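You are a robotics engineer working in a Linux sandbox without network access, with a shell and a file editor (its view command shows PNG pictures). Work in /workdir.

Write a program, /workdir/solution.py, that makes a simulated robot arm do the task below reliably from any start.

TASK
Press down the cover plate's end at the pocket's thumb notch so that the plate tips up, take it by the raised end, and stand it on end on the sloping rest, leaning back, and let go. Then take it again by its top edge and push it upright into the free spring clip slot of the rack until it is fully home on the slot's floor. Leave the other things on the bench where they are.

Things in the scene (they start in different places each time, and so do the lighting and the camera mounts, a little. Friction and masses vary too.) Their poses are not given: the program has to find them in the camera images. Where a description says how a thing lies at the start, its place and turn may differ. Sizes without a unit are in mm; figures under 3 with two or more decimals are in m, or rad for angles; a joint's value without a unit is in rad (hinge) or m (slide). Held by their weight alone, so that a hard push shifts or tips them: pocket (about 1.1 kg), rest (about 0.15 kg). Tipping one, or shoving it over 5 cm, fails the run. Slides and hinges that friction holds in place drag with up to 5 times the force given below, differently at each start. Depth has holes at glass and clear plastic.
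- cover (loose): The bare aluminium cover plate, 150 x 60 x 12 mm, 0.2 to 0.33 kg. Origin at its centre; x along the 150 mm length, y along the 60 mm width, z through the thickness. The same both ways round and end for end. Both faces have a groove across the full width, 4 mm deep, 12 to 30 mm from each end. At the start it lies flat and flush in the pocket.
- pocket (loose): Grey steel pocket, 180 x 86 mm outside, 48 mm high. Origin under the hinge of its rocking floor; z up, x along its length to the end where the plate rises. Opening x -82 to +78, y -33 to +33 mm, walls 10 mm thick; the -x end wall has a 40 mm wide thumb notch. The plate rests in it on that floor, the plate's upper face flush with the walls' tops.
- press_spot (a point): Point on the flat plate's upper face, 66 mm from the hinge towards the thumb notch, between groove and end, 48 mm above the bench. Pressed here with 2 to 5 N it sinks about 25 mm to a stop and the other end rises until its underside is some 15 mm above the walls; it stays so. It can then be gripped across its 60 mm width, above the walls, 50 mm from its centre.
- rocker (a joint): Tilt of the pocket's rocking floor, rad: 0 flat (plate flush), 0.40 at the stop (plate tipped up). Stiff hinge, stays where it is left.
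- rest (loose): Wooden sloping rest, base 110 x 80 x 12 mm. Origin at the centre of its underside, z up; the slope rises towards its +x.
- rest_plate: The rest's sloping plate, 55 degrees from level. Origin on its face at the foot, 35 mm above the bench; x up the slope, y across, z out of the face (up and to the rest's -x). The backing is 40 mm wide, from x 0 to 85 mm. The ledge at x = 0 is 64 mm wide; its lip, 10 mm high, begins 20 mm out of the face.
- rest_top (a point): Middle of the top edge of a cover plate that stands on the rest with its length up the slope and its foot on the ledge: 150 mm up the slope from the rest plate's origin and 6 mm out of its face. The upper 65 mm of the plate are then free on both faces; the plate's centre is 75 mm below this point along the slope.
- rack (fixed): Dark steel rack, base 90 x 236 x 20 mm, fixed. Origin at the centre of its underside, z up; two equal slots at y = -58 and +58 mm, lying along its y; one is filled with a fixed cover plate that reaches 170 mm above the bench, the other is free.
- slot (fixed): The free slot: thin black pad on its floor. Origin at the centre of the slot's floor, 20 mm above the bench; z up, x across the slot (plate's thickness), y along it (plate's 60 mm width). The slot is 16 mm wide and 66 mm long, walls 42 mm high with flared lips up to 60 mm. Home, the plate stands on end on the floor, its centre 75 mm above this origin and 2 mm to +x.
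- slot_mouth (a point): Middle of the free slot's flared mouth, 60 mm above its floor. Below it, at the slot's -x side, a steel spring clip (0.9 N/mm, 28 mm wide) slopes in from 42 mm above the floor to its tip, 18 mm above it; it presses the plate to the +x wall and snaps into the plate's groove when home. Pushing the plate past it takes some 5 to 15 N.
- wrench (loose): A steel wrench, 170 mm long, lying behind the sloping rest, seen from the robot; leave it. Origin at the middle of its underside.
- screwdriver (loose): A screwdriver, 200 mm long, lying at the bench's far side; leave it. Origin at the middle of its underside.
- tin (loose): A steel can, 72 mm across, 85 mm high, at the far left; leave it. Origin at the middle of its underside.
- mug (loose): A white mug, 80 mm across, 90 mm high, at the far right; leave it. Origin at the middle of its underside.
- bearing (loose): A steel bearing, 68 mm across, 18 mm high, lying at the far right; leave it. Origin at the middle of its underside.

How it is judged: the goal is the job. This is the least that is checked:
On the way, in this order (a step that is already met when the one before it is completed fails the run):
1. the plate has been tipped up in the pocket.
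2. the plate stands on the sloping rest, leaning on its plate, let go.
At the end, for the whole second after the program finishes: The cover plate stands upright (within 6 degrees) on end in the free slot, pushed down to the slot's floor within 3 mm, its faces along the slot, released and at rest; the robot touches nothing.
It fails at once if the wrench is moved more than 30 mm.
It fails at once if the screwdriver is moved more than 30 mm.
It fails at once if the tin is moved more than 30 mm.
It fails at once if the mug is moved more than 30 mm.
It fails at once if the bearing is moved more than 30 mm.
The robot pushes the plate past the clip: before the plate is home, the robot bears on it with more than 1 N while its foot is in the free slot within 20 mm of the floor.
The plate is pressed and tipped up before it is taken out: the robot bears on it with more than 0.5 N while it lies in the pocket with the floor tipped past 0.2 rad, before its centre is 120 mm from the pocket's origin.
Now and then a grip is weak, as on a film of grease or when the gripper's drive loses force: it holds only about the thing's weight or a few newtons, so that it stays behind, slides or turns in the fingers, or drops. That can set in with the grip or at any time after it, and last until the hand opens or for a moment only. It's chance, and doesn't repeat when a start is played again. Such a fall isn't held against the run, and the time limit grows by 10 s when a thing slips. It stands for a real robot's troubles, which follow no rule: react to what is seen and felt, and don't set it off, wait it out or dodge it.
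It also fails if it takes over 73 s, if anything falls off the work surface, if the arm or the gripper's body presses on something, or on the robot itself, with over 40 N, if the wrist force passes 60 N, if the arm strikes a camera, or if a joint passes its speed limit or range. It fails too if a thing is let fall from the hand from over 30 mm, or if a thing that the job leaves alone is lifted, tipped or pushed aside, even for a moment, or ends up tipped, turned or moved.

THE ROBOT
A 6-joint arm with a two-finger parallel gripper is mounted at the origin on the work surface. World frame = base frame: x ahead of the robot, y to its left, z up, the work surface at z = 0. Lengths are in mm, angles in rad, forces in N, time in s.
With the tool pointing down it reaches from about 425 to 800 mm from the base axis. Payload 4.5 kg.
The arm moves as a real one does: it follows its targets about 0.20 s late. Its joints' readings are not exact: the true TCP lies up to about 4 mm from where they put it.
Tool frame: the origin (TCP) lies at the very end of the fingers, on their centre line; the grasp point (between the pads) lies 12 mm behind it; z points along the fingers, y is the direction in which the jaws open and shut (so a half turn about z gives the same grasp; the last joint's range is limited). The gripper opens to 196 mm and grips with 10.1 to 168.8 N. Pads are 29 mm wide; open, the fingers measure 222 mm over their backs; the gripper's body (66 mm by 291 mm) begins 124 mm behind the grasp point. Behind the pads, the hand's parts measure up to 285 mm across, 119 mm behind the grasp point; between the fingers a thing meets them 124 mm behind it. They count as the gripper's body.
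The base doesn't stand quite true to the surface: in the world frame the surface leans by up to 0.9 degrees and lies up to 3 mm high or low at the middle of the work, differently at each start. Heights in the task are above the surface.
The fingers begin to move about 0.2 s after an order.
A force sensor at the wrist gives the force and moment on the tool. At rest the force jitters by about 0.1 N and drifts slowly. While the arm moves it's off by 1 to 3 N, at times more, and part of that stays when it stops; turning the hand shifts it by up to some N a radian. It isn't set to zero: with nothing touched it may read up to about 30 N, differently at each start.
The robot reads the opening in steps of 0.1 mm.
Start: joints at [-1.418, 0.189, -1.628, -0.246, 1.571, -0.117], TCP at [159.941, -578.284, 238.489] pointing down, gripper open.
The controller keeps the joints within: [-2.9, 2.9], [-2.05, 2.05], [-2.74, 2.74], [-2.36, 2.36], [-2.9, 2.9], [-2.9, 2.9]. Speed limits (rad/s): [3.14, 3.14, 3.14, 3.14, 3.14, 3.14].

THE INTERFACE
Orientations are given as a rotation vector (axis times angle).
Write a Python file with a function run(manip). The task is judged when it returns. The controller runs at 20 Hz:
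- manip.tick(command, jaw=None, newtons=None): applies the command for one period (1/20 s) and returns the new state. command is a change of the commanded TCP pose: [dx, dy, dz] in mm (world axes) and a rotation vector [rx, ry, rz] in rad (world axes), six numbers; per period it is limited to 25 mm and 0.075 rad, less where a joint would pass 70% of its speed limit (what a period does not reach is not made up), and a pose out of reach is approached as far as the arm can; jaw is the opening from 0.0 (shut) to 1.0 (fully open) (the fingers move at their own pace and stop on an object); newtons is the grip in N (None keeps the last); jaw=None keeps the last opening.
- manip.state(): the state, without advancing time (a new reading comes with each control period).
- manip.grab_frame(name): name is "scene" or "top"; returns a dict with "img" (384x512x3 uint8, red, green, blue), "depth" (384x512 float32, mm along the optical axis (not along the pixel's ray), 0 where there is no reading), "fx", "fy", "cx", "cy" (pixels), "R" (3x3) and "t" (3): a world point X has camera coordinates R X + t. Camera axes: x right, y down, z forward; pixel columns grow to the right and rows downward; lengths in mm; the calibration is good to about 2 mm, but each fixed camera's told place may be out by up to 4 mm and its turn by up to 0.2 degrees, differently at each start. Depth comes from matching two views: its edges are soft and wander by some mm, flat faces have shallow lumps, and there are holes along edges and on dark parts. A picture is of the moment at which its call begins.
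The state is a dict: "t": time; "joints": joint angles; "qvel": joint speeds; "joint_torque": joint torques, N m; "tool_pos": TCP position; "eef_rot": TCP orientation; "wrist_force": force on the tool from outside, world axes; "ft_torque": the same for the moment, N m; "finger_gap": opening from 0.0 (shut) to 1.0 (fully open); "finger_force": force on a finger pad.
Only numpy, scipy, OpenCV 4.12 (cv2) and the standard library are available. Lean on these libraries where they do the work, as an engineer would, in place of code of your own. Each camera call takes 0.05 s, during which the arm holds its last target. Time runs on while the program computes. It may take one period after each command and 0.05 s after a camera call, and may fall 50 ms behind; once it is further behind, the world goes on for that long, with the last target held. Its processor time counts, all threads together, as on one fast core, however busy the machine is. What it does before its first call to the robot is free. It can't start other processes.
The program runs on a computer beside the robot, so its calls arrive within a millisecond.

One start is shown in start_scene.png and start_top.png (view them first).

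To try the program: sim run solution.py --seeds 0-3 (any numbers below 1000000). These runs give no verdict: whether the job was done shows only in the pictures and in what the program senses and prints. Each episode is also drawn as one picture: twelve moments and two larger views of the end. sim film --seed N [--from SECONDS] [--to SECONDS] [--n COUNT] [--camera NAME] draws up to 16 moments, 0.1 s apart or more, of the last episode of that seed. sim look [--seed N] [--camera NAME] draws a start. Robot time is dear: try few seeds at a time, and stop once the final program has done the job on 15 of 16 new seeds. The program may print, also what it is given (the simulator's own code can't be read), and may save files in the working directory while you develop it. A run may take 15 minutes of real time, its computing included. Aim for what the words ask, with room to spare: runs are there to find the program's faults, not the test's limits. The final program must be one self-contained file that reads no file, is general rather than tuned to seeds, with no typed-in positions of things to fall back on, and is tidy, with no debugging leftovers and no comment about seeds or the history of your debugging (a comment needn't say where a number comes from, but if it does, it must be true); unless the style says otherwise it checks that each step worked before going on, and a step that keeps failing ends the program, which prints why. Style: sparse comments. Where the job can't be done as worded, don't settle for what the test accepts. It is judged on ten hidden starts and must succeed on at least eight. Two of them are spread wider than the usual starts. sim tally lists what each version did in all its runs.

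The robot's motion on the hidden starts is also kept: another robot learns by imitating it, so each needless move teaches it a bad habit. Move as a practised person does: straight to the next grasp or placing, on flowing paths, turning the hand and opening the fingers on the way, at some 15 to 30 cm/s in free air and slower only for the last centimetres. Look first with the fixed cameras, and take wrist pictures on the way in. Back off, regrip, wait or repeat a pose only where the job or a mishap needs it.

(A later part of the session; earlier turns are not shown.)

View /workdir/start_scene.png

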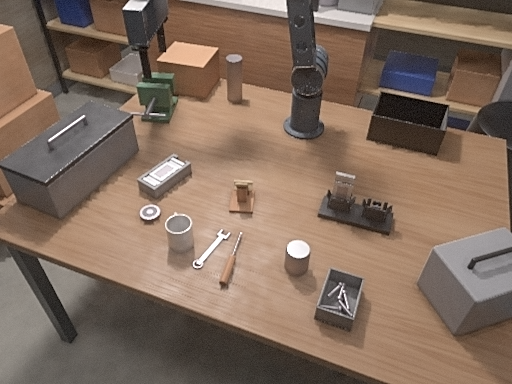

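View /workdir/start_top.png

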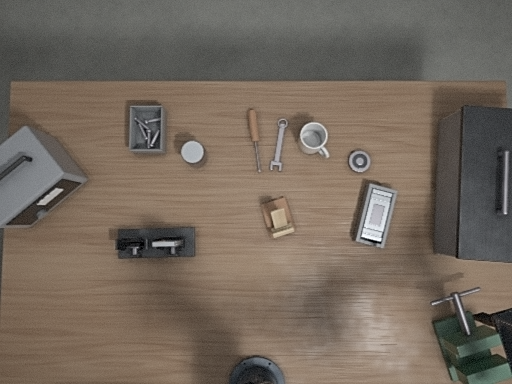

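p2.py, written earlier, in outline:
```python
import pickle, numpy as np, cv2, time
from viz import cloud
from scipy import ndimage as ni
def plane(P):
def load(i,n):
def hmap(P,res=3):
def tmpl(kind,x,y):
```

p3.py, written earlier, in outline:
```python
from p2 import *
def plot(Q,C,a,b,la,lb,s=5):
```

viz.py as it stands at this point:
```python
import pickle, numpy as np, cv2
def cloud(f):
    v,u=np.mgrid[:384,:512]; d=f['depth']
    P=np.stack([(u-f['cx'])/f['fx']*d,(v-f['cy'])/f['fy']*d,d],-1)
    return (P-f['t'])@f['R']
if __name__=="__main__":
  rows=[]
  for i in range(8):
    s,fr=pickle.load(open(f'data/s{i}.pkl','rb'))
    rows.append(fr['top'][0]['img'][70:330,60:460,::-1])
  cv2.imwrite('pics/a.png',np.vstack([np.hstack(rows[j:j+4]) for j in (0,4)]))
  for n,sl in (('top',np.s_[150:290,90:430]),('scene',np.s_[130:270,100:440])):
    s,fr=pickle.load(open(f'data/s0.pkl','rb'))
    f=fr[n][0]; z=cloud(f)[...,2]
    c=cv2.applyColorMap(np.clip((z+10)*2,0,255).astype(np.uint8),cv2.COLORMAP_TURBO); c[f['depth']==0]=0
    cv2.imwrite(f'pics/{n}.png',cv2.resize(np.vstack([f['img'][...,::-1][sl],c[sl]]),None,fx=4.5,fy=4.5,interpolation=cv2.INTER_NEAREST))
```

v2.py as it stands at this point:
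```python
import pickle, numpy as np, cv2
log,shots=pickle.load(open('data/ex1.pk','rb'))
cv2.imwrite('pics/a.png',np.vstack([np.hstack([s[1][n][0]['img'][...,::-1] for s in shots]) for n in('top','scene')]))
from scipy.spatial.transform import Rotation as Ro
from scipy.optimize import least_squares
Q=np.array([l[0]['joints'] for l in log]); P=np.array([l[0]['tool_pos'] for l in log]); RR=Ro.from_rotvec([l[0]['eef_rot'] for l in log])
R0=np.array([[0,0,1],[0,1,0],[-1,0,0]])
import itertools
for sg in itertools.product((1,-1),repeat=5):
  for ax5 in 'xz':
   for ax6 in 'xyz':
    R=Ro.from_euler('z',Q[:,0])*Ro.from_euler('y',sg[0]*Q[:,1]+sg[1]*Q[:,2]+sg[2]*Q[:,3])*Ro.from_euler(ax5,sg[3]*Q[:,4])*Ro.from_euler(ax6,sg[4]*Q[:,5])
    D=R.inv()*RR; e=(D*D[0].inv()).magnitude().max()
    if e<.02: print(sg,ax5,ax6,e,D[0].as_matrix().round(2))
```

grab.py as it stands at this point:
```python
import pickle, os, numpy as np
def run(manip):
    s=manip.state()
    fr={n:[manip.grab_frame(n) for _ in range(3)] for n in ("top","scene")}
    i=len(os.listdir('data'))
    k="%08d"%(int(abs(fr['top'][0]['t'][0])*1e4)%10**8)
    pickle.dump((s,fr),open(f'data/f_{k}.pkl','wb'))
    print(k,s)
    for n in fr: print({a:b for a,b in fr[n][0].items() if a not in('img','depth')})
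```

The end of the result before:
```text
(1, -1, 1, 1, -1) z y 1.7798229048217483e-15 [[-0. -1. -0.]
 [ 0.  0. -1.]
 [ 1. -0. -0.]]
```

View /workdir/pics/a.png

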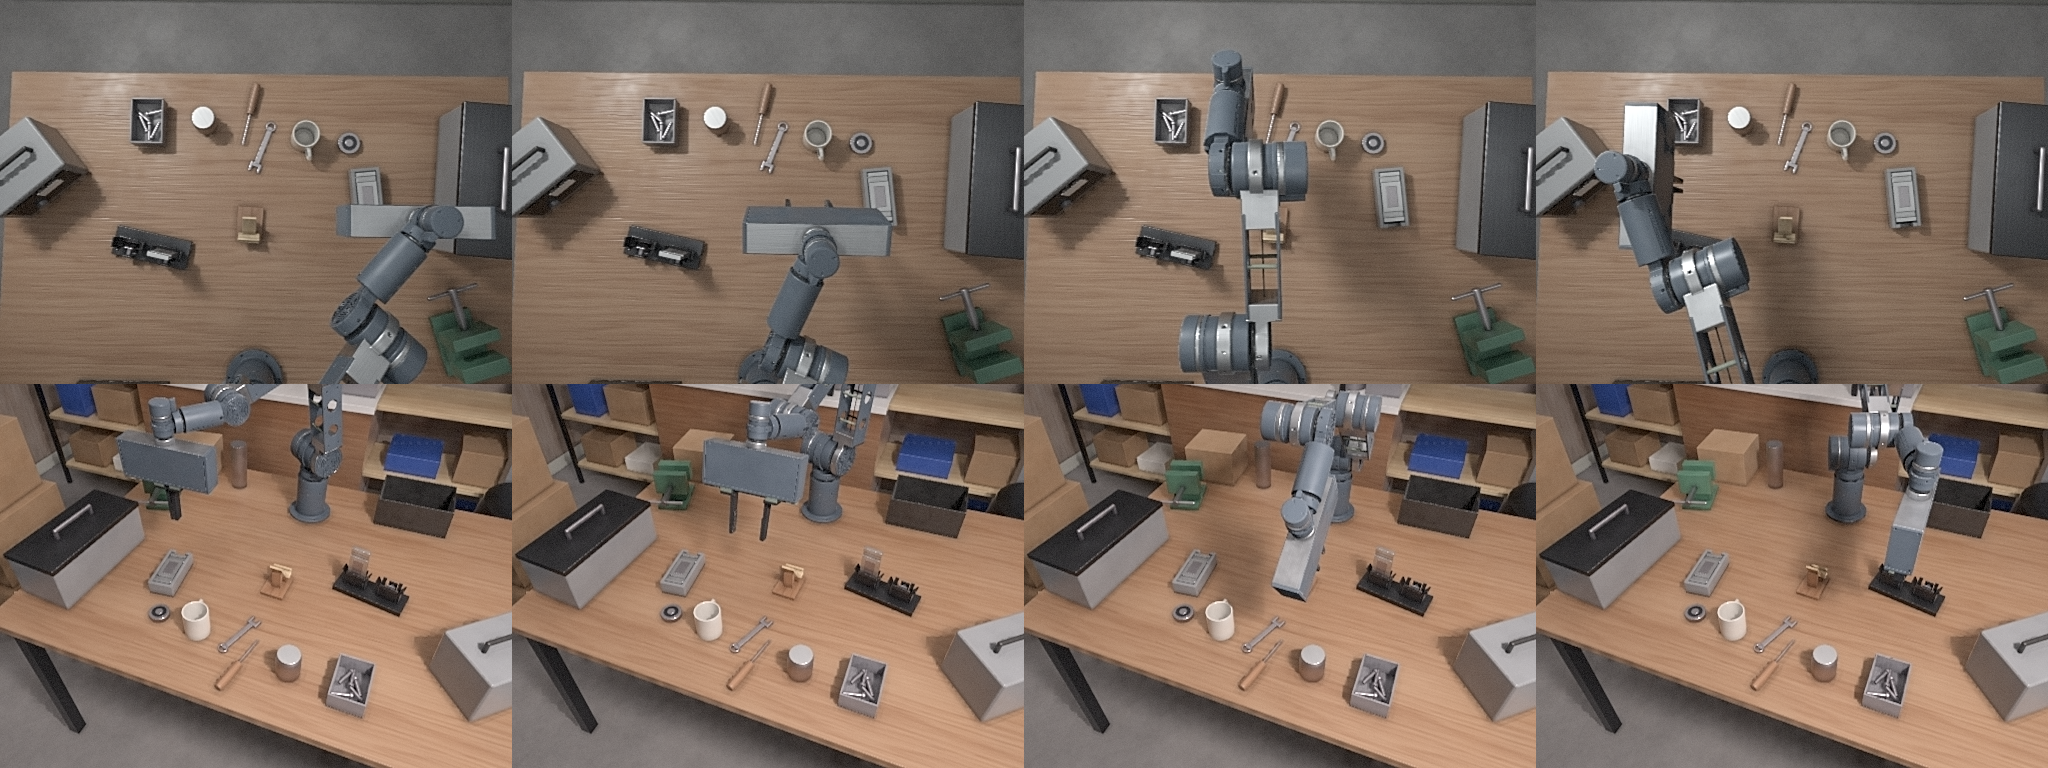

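```bash
cd /workdir; cat > k1.py <<'E'
import pickle, numpy as np
np.set_printoptions(suppress=True,precision=2,linewidth=160)
from scipy.spatial.transform import Rotation as Ro
log,shots=pickle.load(open('data/ex1.pk','rb'))
Q=np.array([l[0]['joints'] for l in log]); P=np.array([l[0]['tool_pos'] for l in log])
R1=Ro.from_euler('z',Q[:,0]); R2=R1*Ro.from_euler('y',Q[:,1]); R3=R2*Ro.from_euler('y',-Q[:,2]); R4=R3*Ro.from_euler('y',Q[:,3]); R5=R4*Ro.from_euler('z',Q[:,4]); R6=R5*Ro.from_euler('y',-Q[:,5])
cols={'z0':np.tile([0,0,1.],(len(Q),1))}
for n,R,ax in(('1',R1,'xy'),('2',R2,'xz'),('3',R3,'xz'),('4',R4,'xz'),('5',R5,'xy'),('6',R6,'xz')):
    for a in ax: cols[n+a]=R.as_matrix()[:,:,'xyz'.index(a)]
A=np.stack([c.ravel() for c in cols.values()],1); x=np.linalg.lstsq(A,P.ravel(),rcond=None)[0]
print(dict(zip(cols,x.round(2))),abs(A@x-P.ravel()).max())
C=np.array([l[1] for l in log]); F=np.array([l[0]['wrist_force'] for l in log])
for i in range(0,100,2): print(i,C[i],P[i]-C[i],F[i],round(log[i][0]['finger_gap']*196,1))
print(np.array([np.linalg.norm(P[4:330]-C[4-d:330-d],axis=1).mean() for d in range(5)]))
E
python3 k1.py
cat > grab.py <<'E'
import pickle, os, numpy as np
def run(manip):
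    s=manip.state()
    fr={n:[manip.grab_frame(n) for _ in range(3)] for n in ("top","scene")}
    k="%08d"%(int(abs(fr['top'][0]['t'][0])*1e4)%10**8)
    pickle.dump((s,fr),open(f'data/f_{k}.pkl','wb'))
    print("KEY",k)
E
sim run grab.py --seeds 8-31 > o.txt; grep -E "^seed|KEY" o.txt | paste - - | awk '{sub(":","",$2); print "mv data/f_"$NF".pkl data/s"$2".pkl"}' | sh; ls data
```

```text
{'z0': np.float64(264.41), '1x': np.float64(0.0), '1y': np.float64(70.06), '2x': np.float64(0.0), '2z': np.float64(373.94), '3x': np.float64(0.0), '3z': np.float64(310.58), '4x': np.float64(0.0), '4z': np.float64(224.48), '5x': np.float64(-0.0), '5y': np.float64(-317.58), '6x': np.float64(-0.0), '6z': np.float64(0.0)} 6.536993168992922e-13
0 [ 160.38 -577.47  237.65] [-0.5  -0.38  0.06] [ 6.34 -0.23  0.68] 196.0
2 [ 164.15 -574.55  237.21] [-4.16 -3.25  0.47] [ 5.68 -0.47  1.07] 196.0
4 [ 171.35 -568.97  236.36] [-9.5  -7.3   0.89] [ 5.06 -0.37 -0.1 ] 191.2
6 [ 181.62 -561.02  235.15] [-15.02 -11.82   1.87] [ 5.1  -0.82 -0.25] 172.0
8 [ 194.59 -550.98  233.62] [-20.22 -16.06   2.77] [ 5.12 -1.06  0.03] 150.3
10 [ 209.91 -539.12  231.82] [-24.92 -19.9    3.55] [ 5.81 -0.2   1.3 ] 128.2
12 [ 227.21 -525.73  229.78] [-29.01 -23.25   4.16] [ 5.87 -0.26  0.71] 106.0
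14 [ 246.13 -511.07  227.55] [-32.49 -26.13   4.65] [ 5.56 -0.4   0.84] 83.9
16 [ 266.32 -495.44  225.17] [-35.37 -28.49   5.02] [ 5.77  2.2  -0.47] 61.7
18 [ 287.41 -479.11  222.69] [-37.58 -30.34   5.31] [ 5.82 -0.17 -0.06] 39.6
20 [ 309.04 -462.37  220.14] [-39.14 -31.66   5.51] [ 5.47  0.58 -1.51] 17.4
22 [ 330.85 -445.48  217.57] [-40.04 -32.42   5.61] [ 5.16  0.41 -0.11] 2.5
24 [ 352.48 -428.73  215.02] [-40.3  -32.65   5.63] [ 5.42 -0.47  1.17] 0.4
26 [ 373.57 -412.4   212.54] [-39.89 -32.29   5.61] [ 5.33 -0.77  1.41] 0.4
28 [ 393.76 -396.77  210.16] [-38.73 -31.53   6.42] [ 7.42 -0.49  1.03] 0.4
30 [ 412.68 -382.12  207.93] [-36.96 -30.13   6.45] [ 6.37 -1.63 -0.1 ] 0.4
32 [ 429.98 -368.73  205.89] [-34.84 -27.7    5.56] [4.63 0.3  0.76] 0.4
34 [ 445.3  -356.87  204.09] [-31.85 -24.94   4.9 ] [ 6.64 -0.65  1.16] 0.4
36 [ 458.27 -346.82  202.56] [-28.01 -21.85   4.49] [ 5.6  -1.2   0.55] 0.4
38 [ 468.54 -338.87  201.35] [-23.51 -18.17   3.94] [ 6.63 -1.43  0.35] 0.4
40 [ 475.74 -333.3   200.5 ] [-18.2  -14.09   3.29] [4.93 0.71 0.3 ] 0.4
42 [ 479.51 -330.38  200.06] [-12.16  -9.58   2.46] [5.43 0.61 0.69] 0.4
44 [ 480. -330.  200.] [-6.02 -4.92  1.59] [6.38 0.78 0.38] 0.4
46 [ 480. -330.  200.] [-2.52 -2.3   1.12] [6.1 0.5 0.2] 0.4
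48 [ 480. -330.  200.] [-1.03 -1.23  0.93] [ 5.46 -0.27  0.21] 0.4
50 [ 480. -330.  200.] [-0.46 -0.83  0.84] [ 5.26 -0.23  0.28] 0.4
52 [ 480. -330.  200.] [-0.22 -0.67  0.81] [ 5.5   0.01 -0.08] 0.4
54 [ 480.13 -329.25  200.07] [-0.12 -1.24  0.72] [ 5.18 -0.15  0.18] 0.4
56 [ 481.12 -323.56  200.56] [-0.69 -6.71  0.32] [ 5.72 -1.06  0.57] 0.4
58 [ 482.96 -312.96  201.48] [ -2.07 -14.33  -0.82] [ 5.62 -1.33 -0.36] 5.3
60 [ 485.52 -298.28  202.76] [ -3.49 -22.04  -1.51] [ 5.19 -1.57 -0.33] 24.5
62 [ 488.64 -280.32  204.32] [ -4.63 -28.93  -1.91] [ 4.39 -0.79  0.09] 46.2
64 [ 492.19 -259.91  206.09] [ -5.49 -34.67  -2.26] [4.6  0.42 0.62] 68.3
66 [ 496.02 -237.86  208.01] [ -6.08 -39.03  -2.56] [ 5.96 -1.35  0.57] 85.0
68 [ 500. -215.  210.] [ -6.42 -41.84  -2.76] [ 4.97 -0.39  0.54] 87.8
70 [ 503.98 -192.14  211.99] [ -6.49 -43.1   -2.84] [ 4.97 -1.    0.14] 88.1
72 [ 507.81 -170.09  213.91] [ -6.35 -42.82  -2.81] [ 5.73 -0.14  0.63] 88.1
74 [ 511.36 -149.68  215.68] [ -6.   -40.97  -2.67] [ 5.12 -0.51  0.93] 88.3
76 [ 514.48 -131.72  217.24] [ -5.44 -37.54  -2.4 ] [ 6.16  0.06 -0.58] 88.3
78 [ 517.04 -117.04  218.52] [ -4.66 -32.55  -1.98] [ 5.67 -0.12  0.13] 88.3
80 [ 518.88 -106.44  219.44] [ -3.68 -25.99  -1.42] [ 5.18 -0.33 -0.45] 88.3
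82 [ 519.87 -100.75  219.93] [ -2.46 -17.86  -0.72] [4.7  0.8  0.83] 88.3
84 [ 520. -100.  220.] [-1.13 -9.02  0.05] [5.25 1.66 0.34] 88.3
86 [ 520. -100.  220.] [-0.41 -3.97  0.48] [5.35 0.78 0.36] 88.3
88 [ 520. -100.  220.] [-0.11 -1.85  0.66] [5.46 0.16 0.18] 88.3
90 [ 520. -100.  220.] [ 0.01 -1.02  0.74] [ 5.06  0.3  -0.18] 88.3
92 [ 520. -100.  220.] [ 0.06 -0.69  0.77] [4.87 0.06 0.27] 88.3
94 [520.05 -99.76 220.  ] [ 0.02 -0.66  0.79] [ 5.49  0.04 -0.08] 88.3
96 [520.41 -97.93 220.  ] [-0.3  -2.11  0.78] [ 5.48 -0.3   0.36] 88.3
98 [521.12 -94.4  220.  ] [-1.03 -4.71  0.81] [ 5.54 -1.   -0.69] 83.4
[27.51 22.2  16.92 11.72  8.95]
coarse.pk
ex1.pk
s0.pkl
s1.pkl
s10.pkl
s11.pkl
s12.pkl
s13.pkl
s14.pkl
s15.pkl
s16.pkl
s17.pkl
s18.pkl
s19.pkl
s2.pkl
s20.pkl
s21.pkl
s22.pkl
s23.pkl
s24.pkl
s25.pkl
s26.pkl
s27.pkl
s28.pkl
s29.pkl
s3.pkl
s30.pkl
s31.pkl
s4.pkl
s5.pkl
s6.pkl
s7.pkl
s8.pkl
s9.pkl
```

```bash
cd /workdir; cat > k2.py <<'E'
from p2 import *
import os
np.set_printoptions(suppress=True,precision=2,linewidth=160)
from scipy.spatial.transform import Rotation as Ro
def ik(p,R):
    z=R[:,2]; w=p-317.58*z
    q1=np.arctan2(w[1],w[0])-np.arcsin(70.06/np.hypot(w[0],w[1]))
    R1=Ro.from_euler('z',q1).as_matrix(); z1=R1.T@z; w1=R1.T@w
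    q5=np.arccos(-z1[1]); th=np.arctan2(-z1[2],z1[0])
    a=np.array([w1[0]-224.48*np.sin(th),w1[2]-264.41-224.48*np.cos(th)])
    return np.linalg.norm(a),q5
out=pickle.load(open('data/coarse.pk','rb'))
for i in range(32):
    if (i,'rest') not in out:
        P,c=load(i,'top'); H=hmap(P)
        for k in('pocket','rest','rack+','rack-'): out[i,k]=match(H,k)
    kk=min(('rack+','rack-'),key=lambda k:out[i,k][0])
    _,x,y,a=out[i,'rest']; Rz=Ro.from_euler('z',a).as_matrix(); s=np.radians(55)
    u=Rz@[np.cos(s),0,np.sin(s)]; n=Rz@[-np.sin(s),0,np.cos(s)]; w=Rz[:,1]
    top=np.array([x,y,0])+Rz@[-25,0,35]+150*u+6*n
    res=[]
    for ph in (-60,-45,-30,0,30,45,60):
        z=-np.cos(np.radians(ph))*u+np.sin(np.radians(ph))*w
        res.append(round(ik(top-25*u,np.c_[np.cross(n,z),n,z])[0]))
    print(i,np.array(out[i,'pocket']),np.array(out[i,'rest']),np.array(out[i,kk]),res,round(ik(top+10*u,np.c_[np.cross(n,-u),n,-u])[0]))
pickle.dump(out,open('data/coarse.pk','wb'))
E
python3 k2.py
```

```text
0 [  2.41 602.   159.    -0.65] [  1.86 668.   -15.     0.21] [   2.23  440.   -270.      0.13] [635, 665, 695, 747, 781, 793, 804] 776
1 [   2.39  551.   -354.      0.47] [  1.39 566.   114.    -0.1 ] [  2.81 554.   396.    -0.03] [724, 710, 697, 662, 615, 591, 573] 691
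2 [  2.61 581.   348.    -0.29] [  1.23 512.   -69.    -0.08] [   2.98  626.   -243.     -0.26] [577, 584, 594, 613, 623, 626, 630] 643
3 [   2.41  560.   -339.      0.08] [  0.91 461.    21.    -0.05] [  2.7  389.   324.    -0.21] [575, 570, 568, 564, 554, 550, 549] 595
4 [  2.3 425.  384.    0. ] [  1.53 485.   141.    -0.1 ] [   2.64  584.   -342.     -0.18] [675, 656, 637, 591, 538, 512, 493] 622
5 [   2.34  548.   -315.      0.24] [  1.29 503.    69.    -0.08] [  2.39 503.   408.    -0.29] [642, 632, 624, 602, 574, 560, 551] 633
6 [  2.74 554.   345.     0.39] [  1.12 467.   -15.    -0.31] [   2.49  572.   -240.     -0.1 ] [621, 607, 594, 564, 528, 512, 502] 595
7 [   2.44  509.   -366.     -0.37] [  1.27 476.   -99.    -0.18] [  2.83 479.   423.     0.21] [563, 566, 573, 586, 592, 594, 598] 617
8 [  2.23 503.   357.     0.  ] [   1.61  506.   -105.     -0.24] [   2.98  560.   -390.     -0.08] [603, 604, 608, 614, 611, 609, 609] 644
9 [   1.81  443.   -186.      0.34] [  1.26 521.    18.    -0.31] [  2.58 605.   204.     0.24] [682, 666, 649, 608, 559, 535, 517] 639
10 [  2.48 473.   330.     0.34] [  2.01 632.   105.     0.08] [   1.99  488.   -243.      0.24] [725, 726, 729, 727, 712, 702, 695] 757
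11 [  1.75 509.   174.    -0.86] [  1.34 584.    -9.     0.1 ] [   2.62  551.   -234.     -0.24] [610, 625, 642, 673, 691, 697, 703] 703
12 [   1.95  482.   -219.      0.1 ] [  1.57 554.   -39.    -0.31] [  2.33 590.   213.    -0.24] [691, 680, 670, 644, 608, 590, 577] 674
13 [   2.54  440.   -306.     -0.26] [  1.78 608.   -90.    -0.34] [  1.89 518.   189.    -0.31] [732, 725, 719, 701, 669, 652, 640] 730
14 [   2.5   500.   -384.     -0.18] [  1.13 458.   129.     0.1 ] [  2.37 422.   348.     0.13] [604, 596, 590, 575, 555, 545, 540] 606
15 [  2.12 533.   261.    -0.05] [  1.62 542.   108.     0.08] [   2.15  470.   -249.     -0.1 ] [657, 654, 653, 645, 629, 619, 614] 676
16 [   2.56  566.   -303.      0.16] [  1.23 503.    21.    -0.26] [  2.94 575.   315.     0.21] [657, 643, 629, 595, 554, 534, 520] 625
17 [  2.42 521.   345.    -0.08] [  1.19 509.    75.    -0.31] [   2.29  482.   -282.      0.08] [696, 674, 650, 595, 529, 498, 473] 625
18 [   2.11  503.   -315.     -0.55] [  1.8  596.    96.     0.31] [  2.71 548.   336.     0.05] [614, 632, 653, 690, 713, 721, 728] 720
19 [   2.36  545.   -276.     -0.21] [  1.27 563.   -48.    -0.1 ] [  2.07 530.   216.     0.03] [640, 643, 650, 658, 655, 652, 652] 688
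20 [   2.71  449.   -420.     -0.34] [  1.81 623.   -66.    -0.18] [  2.41 440.   303.     0.29] [710, 711, 715, 714, 701, 692, 686] 744
21 [  2.18 551.   249.     0.  ] [  1.56 503.    78.     0.39] [   2.54  398.   -369.     -0.24] [508, 529, 553, 600, 636, 650, 664] 630
22 [   1.92  602.   -147.      0.34] [  1.86 608.   120.    -0.03] [  2.36 440.   288.     0.21] [743, 735, 727, 704, 669, 649, 634] 734
23 [  2.4  494.   408.    -0.21] [  1.34 590.   -87.    -0.31] [   2.28  476.   -324.     -0.18] [709, 703, 699, 685, 658, 644, 633] 714
24 [   2.49  410.   -366.     -0.05] [  1.51 632.   -45.     0.31] [  2.46 563.   327.    -0.24] [539, 584, 628, 704, 762, 784, 803] 733
25 [  2.06 464.   183.     0.  ] [  1.5  587.   -84.    -0.08] [   2.3   416.   -204.      0.18] [637, 647, 661, 683, 692, 694, 697] 712
26 [  2.38 515.   369.     0.34] [  1.08 473.    90.     0.31] [   2.5   641.   -249.     -0.18] [527, 537, 551, 579, 600, 608, 617] 611
27 [   1.86  575.   -168.     -0.31] [  1.31 554.    90.     0.31] [  2.35 422.   282.    -0.18] [580, 596, 616, 651, 674, 682, 691] 681
28 [  2.26 551.   315.     0.1 ] [  1.65 650.    81.     0.21] [   2.69  446.   -339.      0.26] [682, 696, 713, 740, 751, 753, 757] 769
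29 [  2.62 566.   393.     0.34] [  1.53 590.     3.     0.31] [   2.23  470.   -405.     -0.08] [540, 573, 608, 669, 715, 733, 749] 699
30 [  2.26 452.   252.     0.  ] [  1.03 446.   -33.     0.31] [   2.53  554.   -324.     -0.24] [409, 438, 471, 535, 591, 614, 635] 567
31 [   2.26  407.   -324.      0.  ] [  1.4 497.   39.    0.1] [  2.52 569.   348.    -0.18] [572, 575, 583, 597, 603, 605, 609] 628
```

```bash
cd /workdir; cat > per.py <<'E'
import cv2
import numpy as np
from scipy.spatial.transform import Rotation

cv2.setNumThreads(1)
X, Y, Z = np.eye(3)
SLOPE = np.radians(55)
BENCH_MIDDLE = np.array([550.0, 0, 0])

def pose(xyz=(0, 0, 0), rotvec=(0, 0, 0)):
    T = np.eye(4)
    T[:3, :3] = cv2.Rodrigues(np.array(rotvec, float))[0]
    T[:3, 3] = xyz
    return T

def apply(T, points):
    return np.asarray(points) @ T[:3, :3].T + T[:3, 3]

inv = np.linalg.inv

def box(x, y, z, frame=np.eye(4)):
    spans = np.array([x, y, z], float)
    return frame @ pose(spans.mean(1)), np.ptp(spans, axis=1) / 2

REST_FACE = pose((-25, 0, 35), -SLOPE * Y)
PLATE = [box((-75, 75), (-30, 30), (-6, 6))]
POCKET = [box((-82, 88), (33, 43), (0, 48)), box((-82, 88), (-43, -33), (0, 48)), box((78, 88), (-33, 33), (0, 48)),
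          box((-92, -82), (20, 43), (0, 48)), box((-92, -82), (-43, -20), (0, 48)),
          box((-92, 88), (-43, 43), (0, 18))]
FULL_POCKET = POCKET + [box((-75, 78), (-33, 33), (30, 47))]
REST = [box((-55, 55), (-40, 40), (0, 12)), box((0, 85), (-20, 20), (-8, 0), REST_FACE),
        box((-8, 0), (-32, 32), (-8, 26), REST_FACE), box((0, 10), (-32, 32), (20, 26), REST_FACE),
        box((5, 20), (-15, 15), (12, 75))]

def rack_model(free_y):
    parts = [box((-45, 45), (-118, 118), (0, 20)), box((-4, 8), (-free_y - 30, -free_y + 30), (20, 170))]
    for y in (-58, 58):
        parts += [box((8, 14), (y - 38, y + 38), (20, 62)), box((10, 19), (y - 36, y + 36), (62, 77)),
                  box((-42, -8), (y - 10, y + 10), (45, 55))]
        for side in (-1, 1):
            parts += [box((-14, 14), (y + side * 33, y + side * 39), (20, 62)),
                      box((-12, 12), (y + side * 35, y + side * 44), (62, 77)),
                      box((-19, -9), (y + side * 17, y + side * 36), (55, 77))]
    return parts

CORNERS = np.array([[x, y, z] for x in (-1, 1) for y in (-1, 1) for z in (-1, 1)], float)

def corners(model):
    return np.vstack([apply(T, CORNERS * half) for T, half in model])

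def mean_depth(frames):
    depths = np.array([f["depth"] for f in frames])
    return depths.sum(0) / np.maximum((depths > 0).sum(0), 1).astype(np.float32)

class Camera:
    def __init__(self, frames):
        f = frames[0]
        self.focal, self.centre = np.array([f["fx"], f["fy"]]), np.array([f["cx"], f["cy"]])
        v, u = np.indices(f["depth"].shape)
        self.rays = np.dstack([(np.dstack([u, v]) - self.centre) / self.focal, np.ones(u.shape)]).astype(np.float32)
        self.pose = np.eye(4)
        self.pose[:3, :3], self.pose[:3, 3] = f["R"].T, -f["R"].T @ f["t"]
        depth = mean_depth(frames)
        height = self.pose[2, 3]
        self.scale = height / (height - self.find_bench(depth)[2, 3])
        self.start_depth = depth * self.scale
        self.told_bench = self.find_bench(self.start_depth)
        self.pose = inv(self.told_bench) @ self.pose
        self.background = self.pose[2, 3] / np.maximum(-self.rays @ self.pose[2, :3], 0.05).astype(np.float32)

    def points(self, depth, where=np.s_[:]):
        return apply(self.pose, self.rays[where] * depth[where][..., None])

    def find_bench(self, depth):
        p = self.points(depth, np.s_[::3, ::3]).reshape(-1, 3) - BENCH_MIDDLE
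        p = p[(abs(p) < (330, 520, 25)).all(1)]
        A = np.c_[p[:, :2], np.ones(len(p))]
        keep = slice(None)
        for band in (10, 6, 4, 4, 4):
            c = np.linalg.lstsq(A[keep], p[keep, 2], rcond=None)[0]
            keep = abs(A @ c - p[:, 2]) < band
        return pose(BENCH_MIDDLE + c[2] * Z, (c[1], -c[0], 0)) @ pose(-BENCH_MIDDLE)

    def window(self, points, margin):
        p = apply(inv(self.pose), points)
        uv = p[:, :2] / p[:, 2:] * self.focal + self.centre
        size = np.array(self.rays.shape[1::-1])
        lo = np.clip(uv.min(0) - margin, 0, size - 2).astype(int)
        hi = np.clip(uv.max(0) + margin + 1, lo + 2, size).astype(int)
        return np.s_[lo[1]:hi[1], lo[0]:hi[0]]

    def render(self, model, T, window):
        depth = self.background[window].copy()
        rays = self.rays[window].reshape(-1, 3).T
        seen_from = inv(T) @ self.pose
        for frame, half in model:
            M = inv(frame) @ seen_from
            step = 1 / (M[:3, :3].astype(np.float32) @ rays + 1e-9)
            middle, reach = -M[:3, 3:].astype(np.float32) * step, half[:, None].astype(np.float32) * abs(step)
            near, far = (middle - reach).max(0), (middle + reach).min(0)
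            np.minimum(depth, np.where(near < far, near, np.inf).reshape(depth.shape), out=depth)
        return depth

BLUR=1.0
def fit(model, T, views, free, rounds=6, dbg=None):
    steps = np.array([2, 2, 2, 0.03, 0.03, 0.03])
    pts = apply(T, corners(model))
    windows = [camera.window(pts, 5) for camera, _ in views]
    seen = np.concatenate([d[w].ravel() for (_, d), w in zip(views, windows)])
    def misfit(T):
        return np.concatenate([cv2.GaussianBlur(c.render(model, T, w), (0, 0), BLUR).ravel() for (c, _), w in zip(views, windows)]) - seen
    for k in range(rounds):
        r = misfit(T)
        J = []
        for i in free:
            d = np.eye(6)[i] * steps[i]
            J.append((misfit(T @ pose(d[:3], d[3:])) - misfit(T @ pose(-d[:3], -d[3:]))) / 2)
        J = np.array(J).T
        var = 3.0 ** 2 + 0.5*(J[:, :2] ** 2).sum(1)
        w = (seen > 0) / var / (1 + r * r / (4 * var))
        d = np.zeros(6)
        d[free] = -np.linalg.solve(J.T @ (J * w[:, None]) + 0.1*np.eye(len(free)), J.T @ (w * r)) * steps[free]
        T = T @ pose(d[:3], d[3:])
    if dbg is not None:
        r=misfit(T); w=windows[0]; sh=views[0][1][w].shape; n=sh[0]*sh[1]
        dbg.append(np.where(seen>0,r,np.nan)[:n].reshape(sh))
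    return T
E
cat > t1.py <<'E'
import pickle,time,sys
import per
from per import *
np.set_printoptions(suppress=True,precision=1,linewidth=170)
out=pickle.load(open('data/coarse.pk','rb'))
def col(r):
    c=cv2.applyColorMap(np.clip(np.nan_to_num(r)*6+128,0,255).astype(np.uint8),cv2.COLORMAP_JET); c[np.isnan(r)]=0
    o=np.zeros((80,105,3),np.uint8); c=c[:80,:105]; o[:c.shape[0],:c.shape[1]]=c; return o
rows=[];res={};D=[]
for i in range(32):
    s,fr=pickle.load(open(f'data/s{i}.pkl','rb'))
    cams=[Camera(fr[n]) for n in('top','scene')]
    kk=min(('rack+','rack-'),key=lambda k:out[i,k][0]); row=[];dd=[]
    t=time.time()
    for k,m in(('pocket',FULL_POCKET),('rest',REST),(kk,rack_model(-58 if kk=='rack+' else 58))):
        _,x,y,a=out[i,k]; T=pose((x,y,0),a*Z); dbg=[]
        A=fit(m,T,[(cams[0],cams[0].start_depth)],[0,1,5],dbg=dbg); B=fit(m,A,[(cams[1],cams[1].start_depth)],[0,1,5],rounds=8,dbg=dbg)
        dd.append(np.r_[B[:2,3]-A[:2,3],np.degrees((inv(A)@B)[1,0])]); row+=[col(d) for d in dbg]; res[i,k[:4]]=(A,B,kk)
    dd=np.array(dd); print(i,*dd,round(time.time()-t,2)); rows.append(np.hstack(row)); D.append(dd)
D=np.array(D); print('mean',D.mean(0)); print('common std',D.mean(1).std(0)); print('rel std',(D-D.mean(1,keepdims=True)).std(0))
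cv2.imwrite('pics/a.png',cv2.resize(np.vstack(rows[:6]),None,fx=2.5,fy=2.5,interpolation=0)); pickle.dump(res,open('data/fine.pk','wb'))
E
OMP_NUM_THREADS=1 python3 t1.py
```

View /workdir/pics/a.png

```text
0 [-0.7 -1.7  0.3] [-3.3 -3.7 -1. ] [-2.4 -3.4  0.6] 0.63
1 [ 6.  -5.4  0.4] [ 4.8 -5.6 -0.3] [ 3.7 -6.7 -1.2] 0.51
2 [-3.4  1.6  1. ] [0.1 0.4 0.8] [-4.7 -0.  -0.4] 0.5
3 [14.   7.8 -0.6] [14.8  4.1  2.5] [13.   2.2  0.6] 0.52
4 [-15.2  -3.6  -0.4] [-12.8  -6.3   1.7] [-13.5 -10.5   0. ] 0.49
5 [ 2.5 -6.7  1.9] [ 0.7 -4.6 -0.1] [-1.9 -5.   1.2] 0.61
6 [-5.9 -5.1  0.3] [-5.3 -5.3  1.5] [-5.8 -5.8  0. ] 0.54
7 [-3.   2.1 -0.5] [-0.2  2.   0.5] [0.6 2.4 0.4] 0.66
8 [ 7.7 -2.3 -0.3] [ 9.1 -0.9  1.3] [ 7.6 -0.2  0.2] 0.79
9 [-8.  -3.6 -0.1] [-7.9 -5.  -0.4] [-9.2 -2.2  0.5] 0.65
10 [ 0.8 -0.9 -0.1] [2.9 1.4 1.5] [ 0.1 -1.3 -0.9] 0.68
11 [10.6 -3.6  0.3] [12.3 -4.1  2.8] [ 9.8 -5.5 -0.5] 0.58
12 [13.1  0.1  1.1] [16.2 -1.9  1.2] [11.4 -3.6  0.8] 0.57
13 [-7.6 -5.4  1.7] [-10.4  -7.8   2.9] [-10.3  -8.4   0.3] 0.63
14 [6.5 4.8 0. ] [ 6.5  2.7 -0.1] [6.1 0.4 0.9] 0.56
15 [8.2 3.6 0.6] [8.5 2.  1.6] [ 5.5  8.5 -1.5] 0.5
16 [10.   7.   0.6] [9.1 4.9 1.9] [8.5 3.1 0.2] 0.51
17 [11.7 -4.  -0.1] [ 9.7 -4.3  2. ] [11.9 -3.2  1.5] 0.49
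18 [13.3  7.1  1.6] [14.3  3.2 -3.1] [12.2  1.5 -0.9] 0.51
19 [-0.2 -3.8 -0.7] [-0.9 -3.4  1.3] [-1.5 -1.2 -0.4] 0.52
20 [7.8 9.9 0.1] [ 9.7  4.  -0.5] [ 8.6  1.9 -0.1] 0.56
21 [-7.  -8.1 -1.6] [-7.2 -6.5 -1.4] [-10.6  -6.    1.7] 0.51
22 [ 0.1  0.7 -0.4] [-2.1  1.4  0.8] [-4.1 -0.8 -0.8] 0.52
23 [2.3 1.3 0.8] [ 2.7  2.1 -0.1] [2.6 3.4 0. ] 0.52
24 [11.7  1.5 -0.9] [11.1 -2.   0.6] [10.6 -1.9  0.6] 0.55
25 [-1.5 -3.4 -0.7] [-1.  -3.6  0.9] [-4.4 -6.3  0.3] 0.47
26 [ 8.7 -3.3 -0. ] [10.  -1.  -0.2] [ 9.   0.4 -0.6] 0.48
27 [7.7 8.1 0.4] [ 7.4  5.9 -2. ] [7.9 4.5 0.2] 0.54
28 [ 5.2  3.3 -0.1] [4.3 2.  0.1] [-0.3  1.8  1.1] 0.57
29 [ 5.1 -1.8  0.7] [ 4.7 -2.6 -0.5] [ 3.4 -2.  -0. ] 0.49
30 [15.8  4.2  1. ] [17.3  3.9  0.4] [14.7  4.9 -0.7] 0.51
31 [ 7.8 -3.6  0.7] [ 5.3 -3.   0.9] [ 2.3 -5.   0.4] 0.53
mean [[ 3.9 -0.1  0.2]
 [ 4.1 -1.   0.5]
 [ 2.5 -1.4  0.1]]
common std [7.5 4.  0.5]
rel std [[1.1 1.5 0.8]
 [0.9 0.8 1. ]
 [1.1 1.6 0.8]]
```

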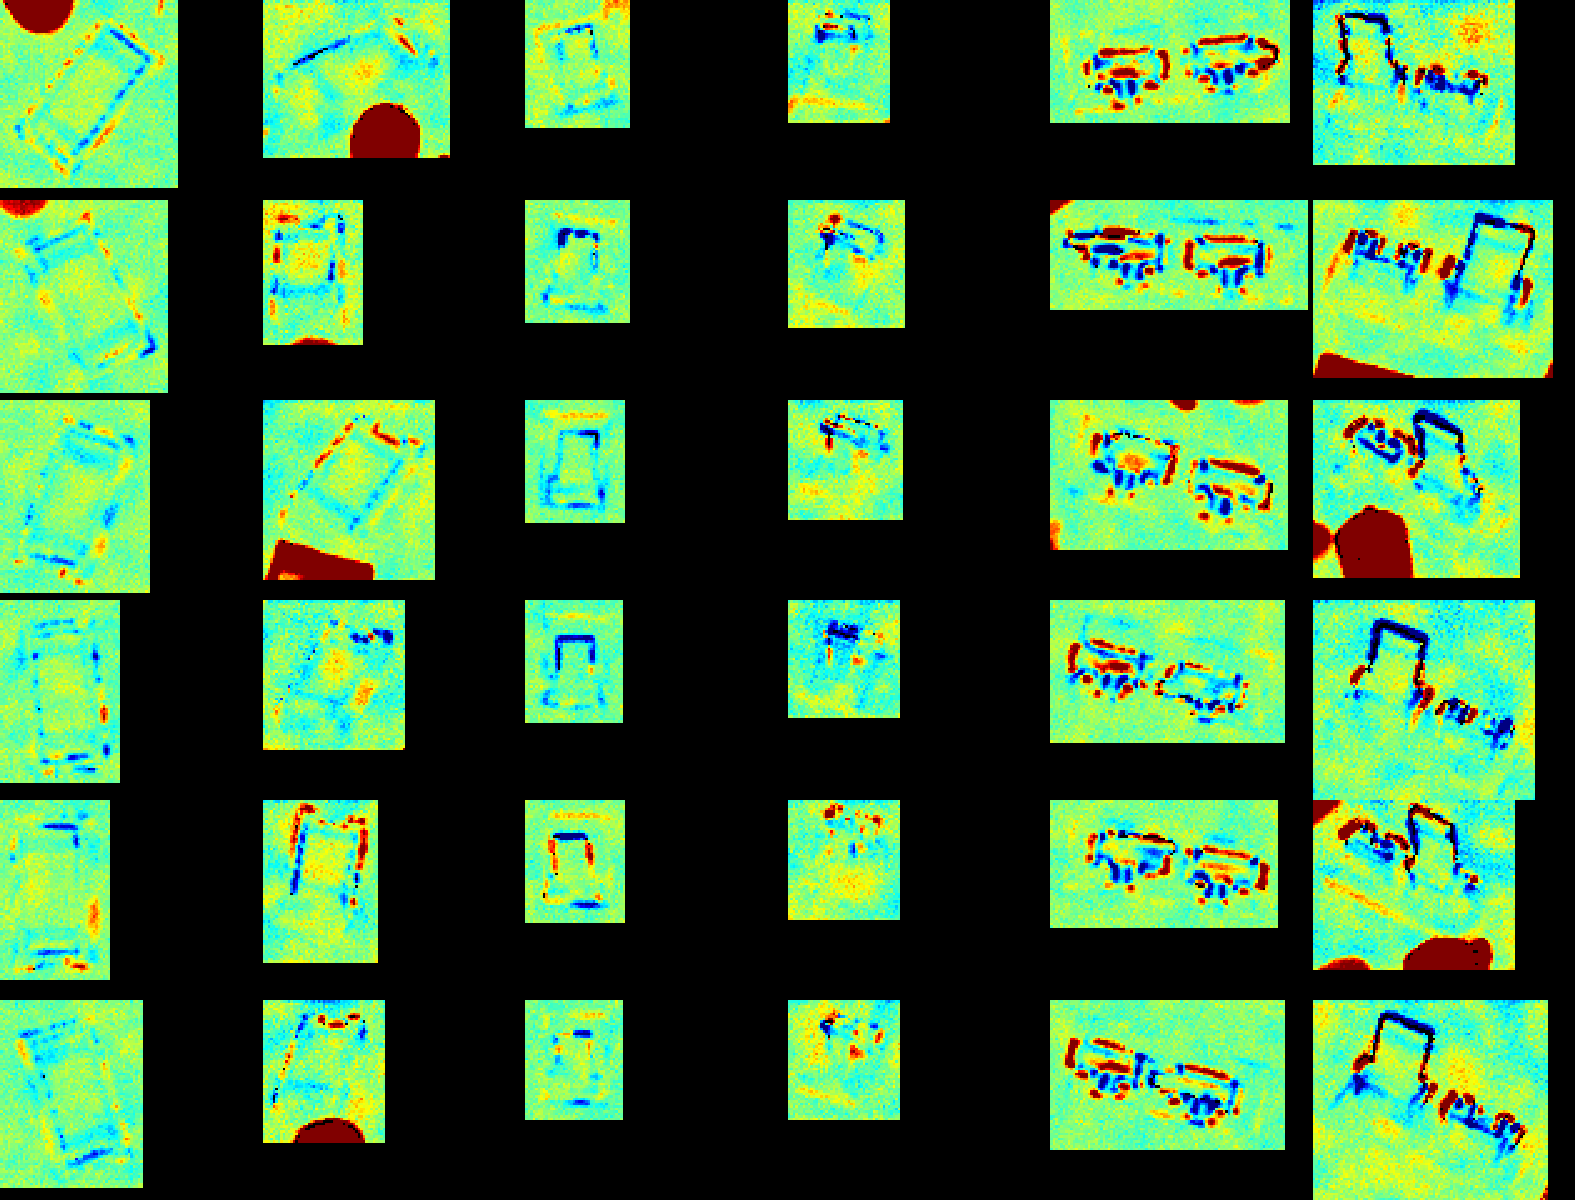

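```bash
cd /workdir; cat > t2.py <<'E'
import pickle,time,sys
import per
from per import *
np.set_printoptions(suppress=True,precision=1,linewidth=170)
res=pickle.load(open('data/fine.pk','rb'))
which=sys.argv[1]
cams={}
for i in range(16):
    s,fr=pickle.load(open(f'data/s{i}.pkl','rb')); cams[i]=[Camera(fr[n]) for n in('top','scene')]
def rest(p):
    F=pose((p['fx'], 0, 35), -SLOPE * Y)
    return [box((-55, 55), (-40, 40), (0, 12)), box((p['b0'], 85), (-20, 20), (p['bt'], 0), F),
        box((p['lt'], 0), (-32, 32), (p['l0'], p['l1']), F), box((0, 10), (-32, 32), (20, p['l1']), F),
        box((p['p0'], p['p1']), (-p['pw'], p['pw']), (12, p['ph']))]
def rack(p,fy):
    parts = [box((-45, 45), (-118, 118), (0, 20)), box((-4, 8), (-fy - 30, -fy + 30), (20, 170))]
    for y in (-58, 58):
        parts += [box((8, p['w']), (y - p['wy'], y + p['wy']), (20, 62)), box((p['f0'], p['f1']), (y - p['fy'], y + p['fy']), (p['fz'], p['h'])),
                  box((p['c0'], p['c1']), (y - p['cy'], y + p['cy']), (p['cz'], p['ch'])), box((p['c0'],p['d1']),(y-p['dy'],y+p['dy']),(20,p['dh'])),
                  box((p['k0'],p['k1']),(y-14,y+14),(40,p['kh']))]
        for side in (-1, 1):
            parts += [box((p['e0'], p['w']), (y + side * p['ei'], y + side * p['ey']), (20, 62)),
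                      box((-p['gx'], p['gx']), (y + side * p['g0'], y + side * p['g1']), (p['fz'], p['h'])),
                      box((-p['f1'], -p['f0']), (y + side * p['m0'], y + side * p['fy']), (p['fz'], p['h']))]
    return parts
def pocket(p):
    return [box((-82, 88), (33, 43), (0, 48)), box((-82, 88), (-43, -33), (0, 48)), box((78, 88), (-33, 33), (0, 48)),
          box((-92, -82), (20, 43), (0, 48)), box((-92, -82), (-43, -20), (0, 48)),
          box((-92, 88), (-43, 43), (0, p['sill'])),box((p['x0'], p['x1']), (-p['y'], p['y']), (p['z0'], p['z1']))]
P={'rest':dict(fx=-25,b0=0,bt=-8,lt=-8,l0=-8,l1=26,p0=5,p1=20,pw=15,ph=75),
'rack':dict(w=14,wy=38,f0=10,f1=19,fy=36,fz=62,h=77,c0=-42,c1=-8,cy=10,cz=45,ch=55,d1=-34,dy=14,dh=55,k0=-14,k1=-6,kh=55,e0=-14,ei=33,ey=39,gx=12,g0=35,g1=44,m0=17),
'pock':dict(sill=18,x0=-75,x1=76,y=31,z0=30,z1=47)}[which]
P['blur']=10
key={'pock':'pock','rest':'rest','rack':'rack'}[which]
def mk(p,i): return rest(p) if which=='rest' else pocket(p) if which=='pock' else rack(p,-58 if res[i,key][2]=='rack+' else 58)
Ts={(i,c):res[i,key][c] for i in cams for c in(0,1)}
W={(i,c):cams[i][c].window(apply(T,corners(mk(P,i))),4) for (i,c),T in Ts.items()}
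def cost(p):
    t=0; ms={i:mk(p,i) for i in cams}
    for (i,c),T in Ts.items():
        cam=cams[i][c]; w=W[i,c]; d=cam.start_depth[w]
        r=(cv2.GaussianBlur(cam.render(ms[i],T,w),(0,0),p['blur']/10)-d)[d>0]; t+=np.log1p(r*r/64).sum()
    return t
for it in range(4):
    b=cost(P)
    for k in P:
        for s in((2,-2) if it<2 else (1,-1)):
            while 1:
                q=dict(P); q[k]+=s; c=cost(q)
                if c<b-3: P,b=q,c
                else: break
    per.BLUR=P['blur']/10
    for (i,c) in Ts: Ts[i,c]=fit(mk(P,i),Ts[i,c],[(cams[i][c],cams[i][c].start_depth)],[0,1,5],rounds=3)
    print(which,round(b),P,flush=True)
E
export OMP_NUM_THREADS=1; for w in rest rack pock; do python3 t2.py $w & done; wait
cat > t3.py <<'E'
import pickle
from per import *
from p3 import plot
np.set_printoptions(suppress=True,precision=1,linewidth=170)
res=pickle.load(open('data/fine.pk','rb')); D=[];Hs=[]
for i in range(32):
    s,fr=pickle.load(open(f'data/s{i}.pkl','rb')); cams=[Camera(fr[n]) for n in('top','scene')]
    d=[]
    for c in(0,1):
        p=res[i,'rest'][c][:3,3]; C=cams[c].pose[:3,3]
        d.append(apply(cams[c].told_bench,C+(p-C)/cams[c].scale))
    D.append(d[1]-d[0]); Hs.append([d[0][2],d[1][2]])
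print(np.mean(D,0),np.std(D,0),np.std(Hs,0),np.corrcoef(np.array(Hs).T)); print(np.array(Hs).T)
log,shots=pickle.load(open('data/ex1.pk','rb')); A=[]
for s,fr in shots:
    T=pose(s['tool_pos'],s['eef_rot'])
    for n in fr:
        from viz import cloud
        f=dict(fr[n][0]); f['depth']=mean_depth(fr[n]); Q=apply(inv(T),cloud(f)[f['depth']>0]); Q=Q[(abs(Q[:,0])<70)&(abs(Q[:,1])<170)&(Q[:,2]<20)&(Q[:,2]>-380)]
        A.append(np.c_[Q,np.tile([255,0,0] if n=='top' else [0,0,255],(len(Q),1))])
A=np.vstack(A); A[:,2]=-A[:,2]-190
cv2.imwrite('pics/a.png',np.hstack([plot(A,A[:,3:],0,2,(-70,70),(-200,190),3),plot(A,A[:,3:],1,2,(-170,170),(-200,190),3)]))
E
python3 t3.py
```

View /workdir/pics/a.png

```text
rest 10735 {'fx': -25, 'b0': 0, 'bt': -6, 'lt': -6, 'l0': -10, 'l1': 26, 'p0': 3, 'p1': 20, 'pw': 15, 'ph': 75, 'blur': 10}
pock 21337 {'sill': 14, 'x0': -75, 'x1': 76, 'y': 29, 'z0': 28, 'z1': 47, 'blur': 10}
rest 10653 {'fx': -25, 'b0': 0, 'bt': -6, 'lt': -6, 'l0': -10, 'l1': 26, 'p0': 3, 'p1': 20, 'pw': 15, 'ph': 75, 'blur': 10}
pock 21323 {'sill': 14, 'x0': -75, 'x1': 76, 'y': 29, 'z0': 28, 'z1': 47, 'blur': 10}
rest 10654 {'fx': -25, 'b0': 0, 'bt': -6, 'lt': -6, 'l0': -10, 'l1': 26, 'p0': 3, 'p1': 19, 'pw': 15, 'ph': 74, 'blur': 10}
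rest 10637 {'fx': -25, 'b0': 0, 'bt': -6, 'lt': -6, 'l0': -10, 'l1': 26, 'p0': 3, 'p1': 19, 'pw': 15, 'ph': 74, 'blur': 10}
pock 21209 {'sill': 14, 'x0': -75, 'x1': 75, 'y': 30, 'z0': 29, 'z1': 47, 'blur': 10}
pock 21113 {'sill': 13, 'x0': -75, 'x1': 75, 'y': 30, 'z0': 29, 'z1': 47, 'blur': 10}
rack 51892 {'w': 14, 'wy': 38, 'f0': 12, 'f1': 21, 'fy': 32, 'fz': 66, 'h': 79, 'c0': -42, 'c1': -8, 'cy': 4, 'cz': 43, 'ch': 53, 'd1': -34, 'dy': 14, 'dh': 55, 'k0': -14, 'k1': -2, 'kh': 57, 'e0': -16, 'ei': 31, 'ey': 39, 'gx': 14, 'g0': 37, 'g1': 46, 'm0': 19, 'blur': 10}
rack 51666 {'w': 12, 'wy': 38, 'f0': 12, 'f1': 21, 'fy': 32, 'fz': 68, 'h': 79, 'c0': -42, 'c1': -8, 'cy': 4, 'cz': 43, 'ch': 53, 'd1': -34, 'dy': 14, 'dh': 55, 'k0': -14, 'k1': -2, 'kh': 57, 'e0': -16, 'ei': 31, 'ey': 39, 'gx': 14, 'g0': 37, 'g1': 46, 'm0': 19, 'blur': 10}
rack 50530 {'w': 12, 'wy': 38, 'f0': 12, 'f1': 22, 'fy': 31, 'fz': 69, 'h': 78, 'c0': -41, 'c1': -8, 'cy': 4, 'cz': 43, 'ch': 53, 'd1': -34, 'dy': 15, 'dh': 56, 'k0': -13, 'k1': -2, 'kh': 58, 'e0': -17, 'ei': 28, 'ey': 39, 'gx': 15, 'g0': 37, 'g1': 46, 'm0': 20, 'blur': 10}
rack 50465 {'w': 13, 'wy': 38, 'f0': 12, 'f1': 22, 'fy': 31, 'fz': 69, 'h': 78, 'c0': -41, 'c1': -8, 'cy': 4, 'cz': 42, 'ch': 53, 'd1': -34, 'dy': 15, 'dh': 56, 'k0': -13, 'k1': -2, 'kh': 58, 'e0': -17, 'ei': 28, 'ey': 39, 'gx': 14, 'g0': 37, 'g1': 47, 'm0': 20, 'blur': 10}
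[ 1.8 -1.8 -1.5] [3.8 3.4 3.3] [3.3 3.6] [[1.  0.5]
 [0.5 1. ]]
[[ 7.6 -3.3  0.4 -4.1  1.1 -0.4  6.1 -4.   0.9 -3.2  2.2 -3.3 -1.8  2.2  0.5 -1.6  2.5  0.3 -1.6 -4.1  5.3  6.  -3.2 -0.8 -1.4 -1.7 -2.6 -0.6  7.2 -1.5 -1.1 -2.6]
 [ 3.8 -7.3 -2.  -5.6  5.6 -0.5  4.   2.1 -2.4  0.4  0.1 -7.2 -5.6 -3.1 -4.5 -5.  -2.8 -2.8  0.9 -1.  -1.3  1.8 -4.1  3.3 -2.5 -4.4 -9.3 -1.2  4.8 -1.5 -1.7  0.5]]
```

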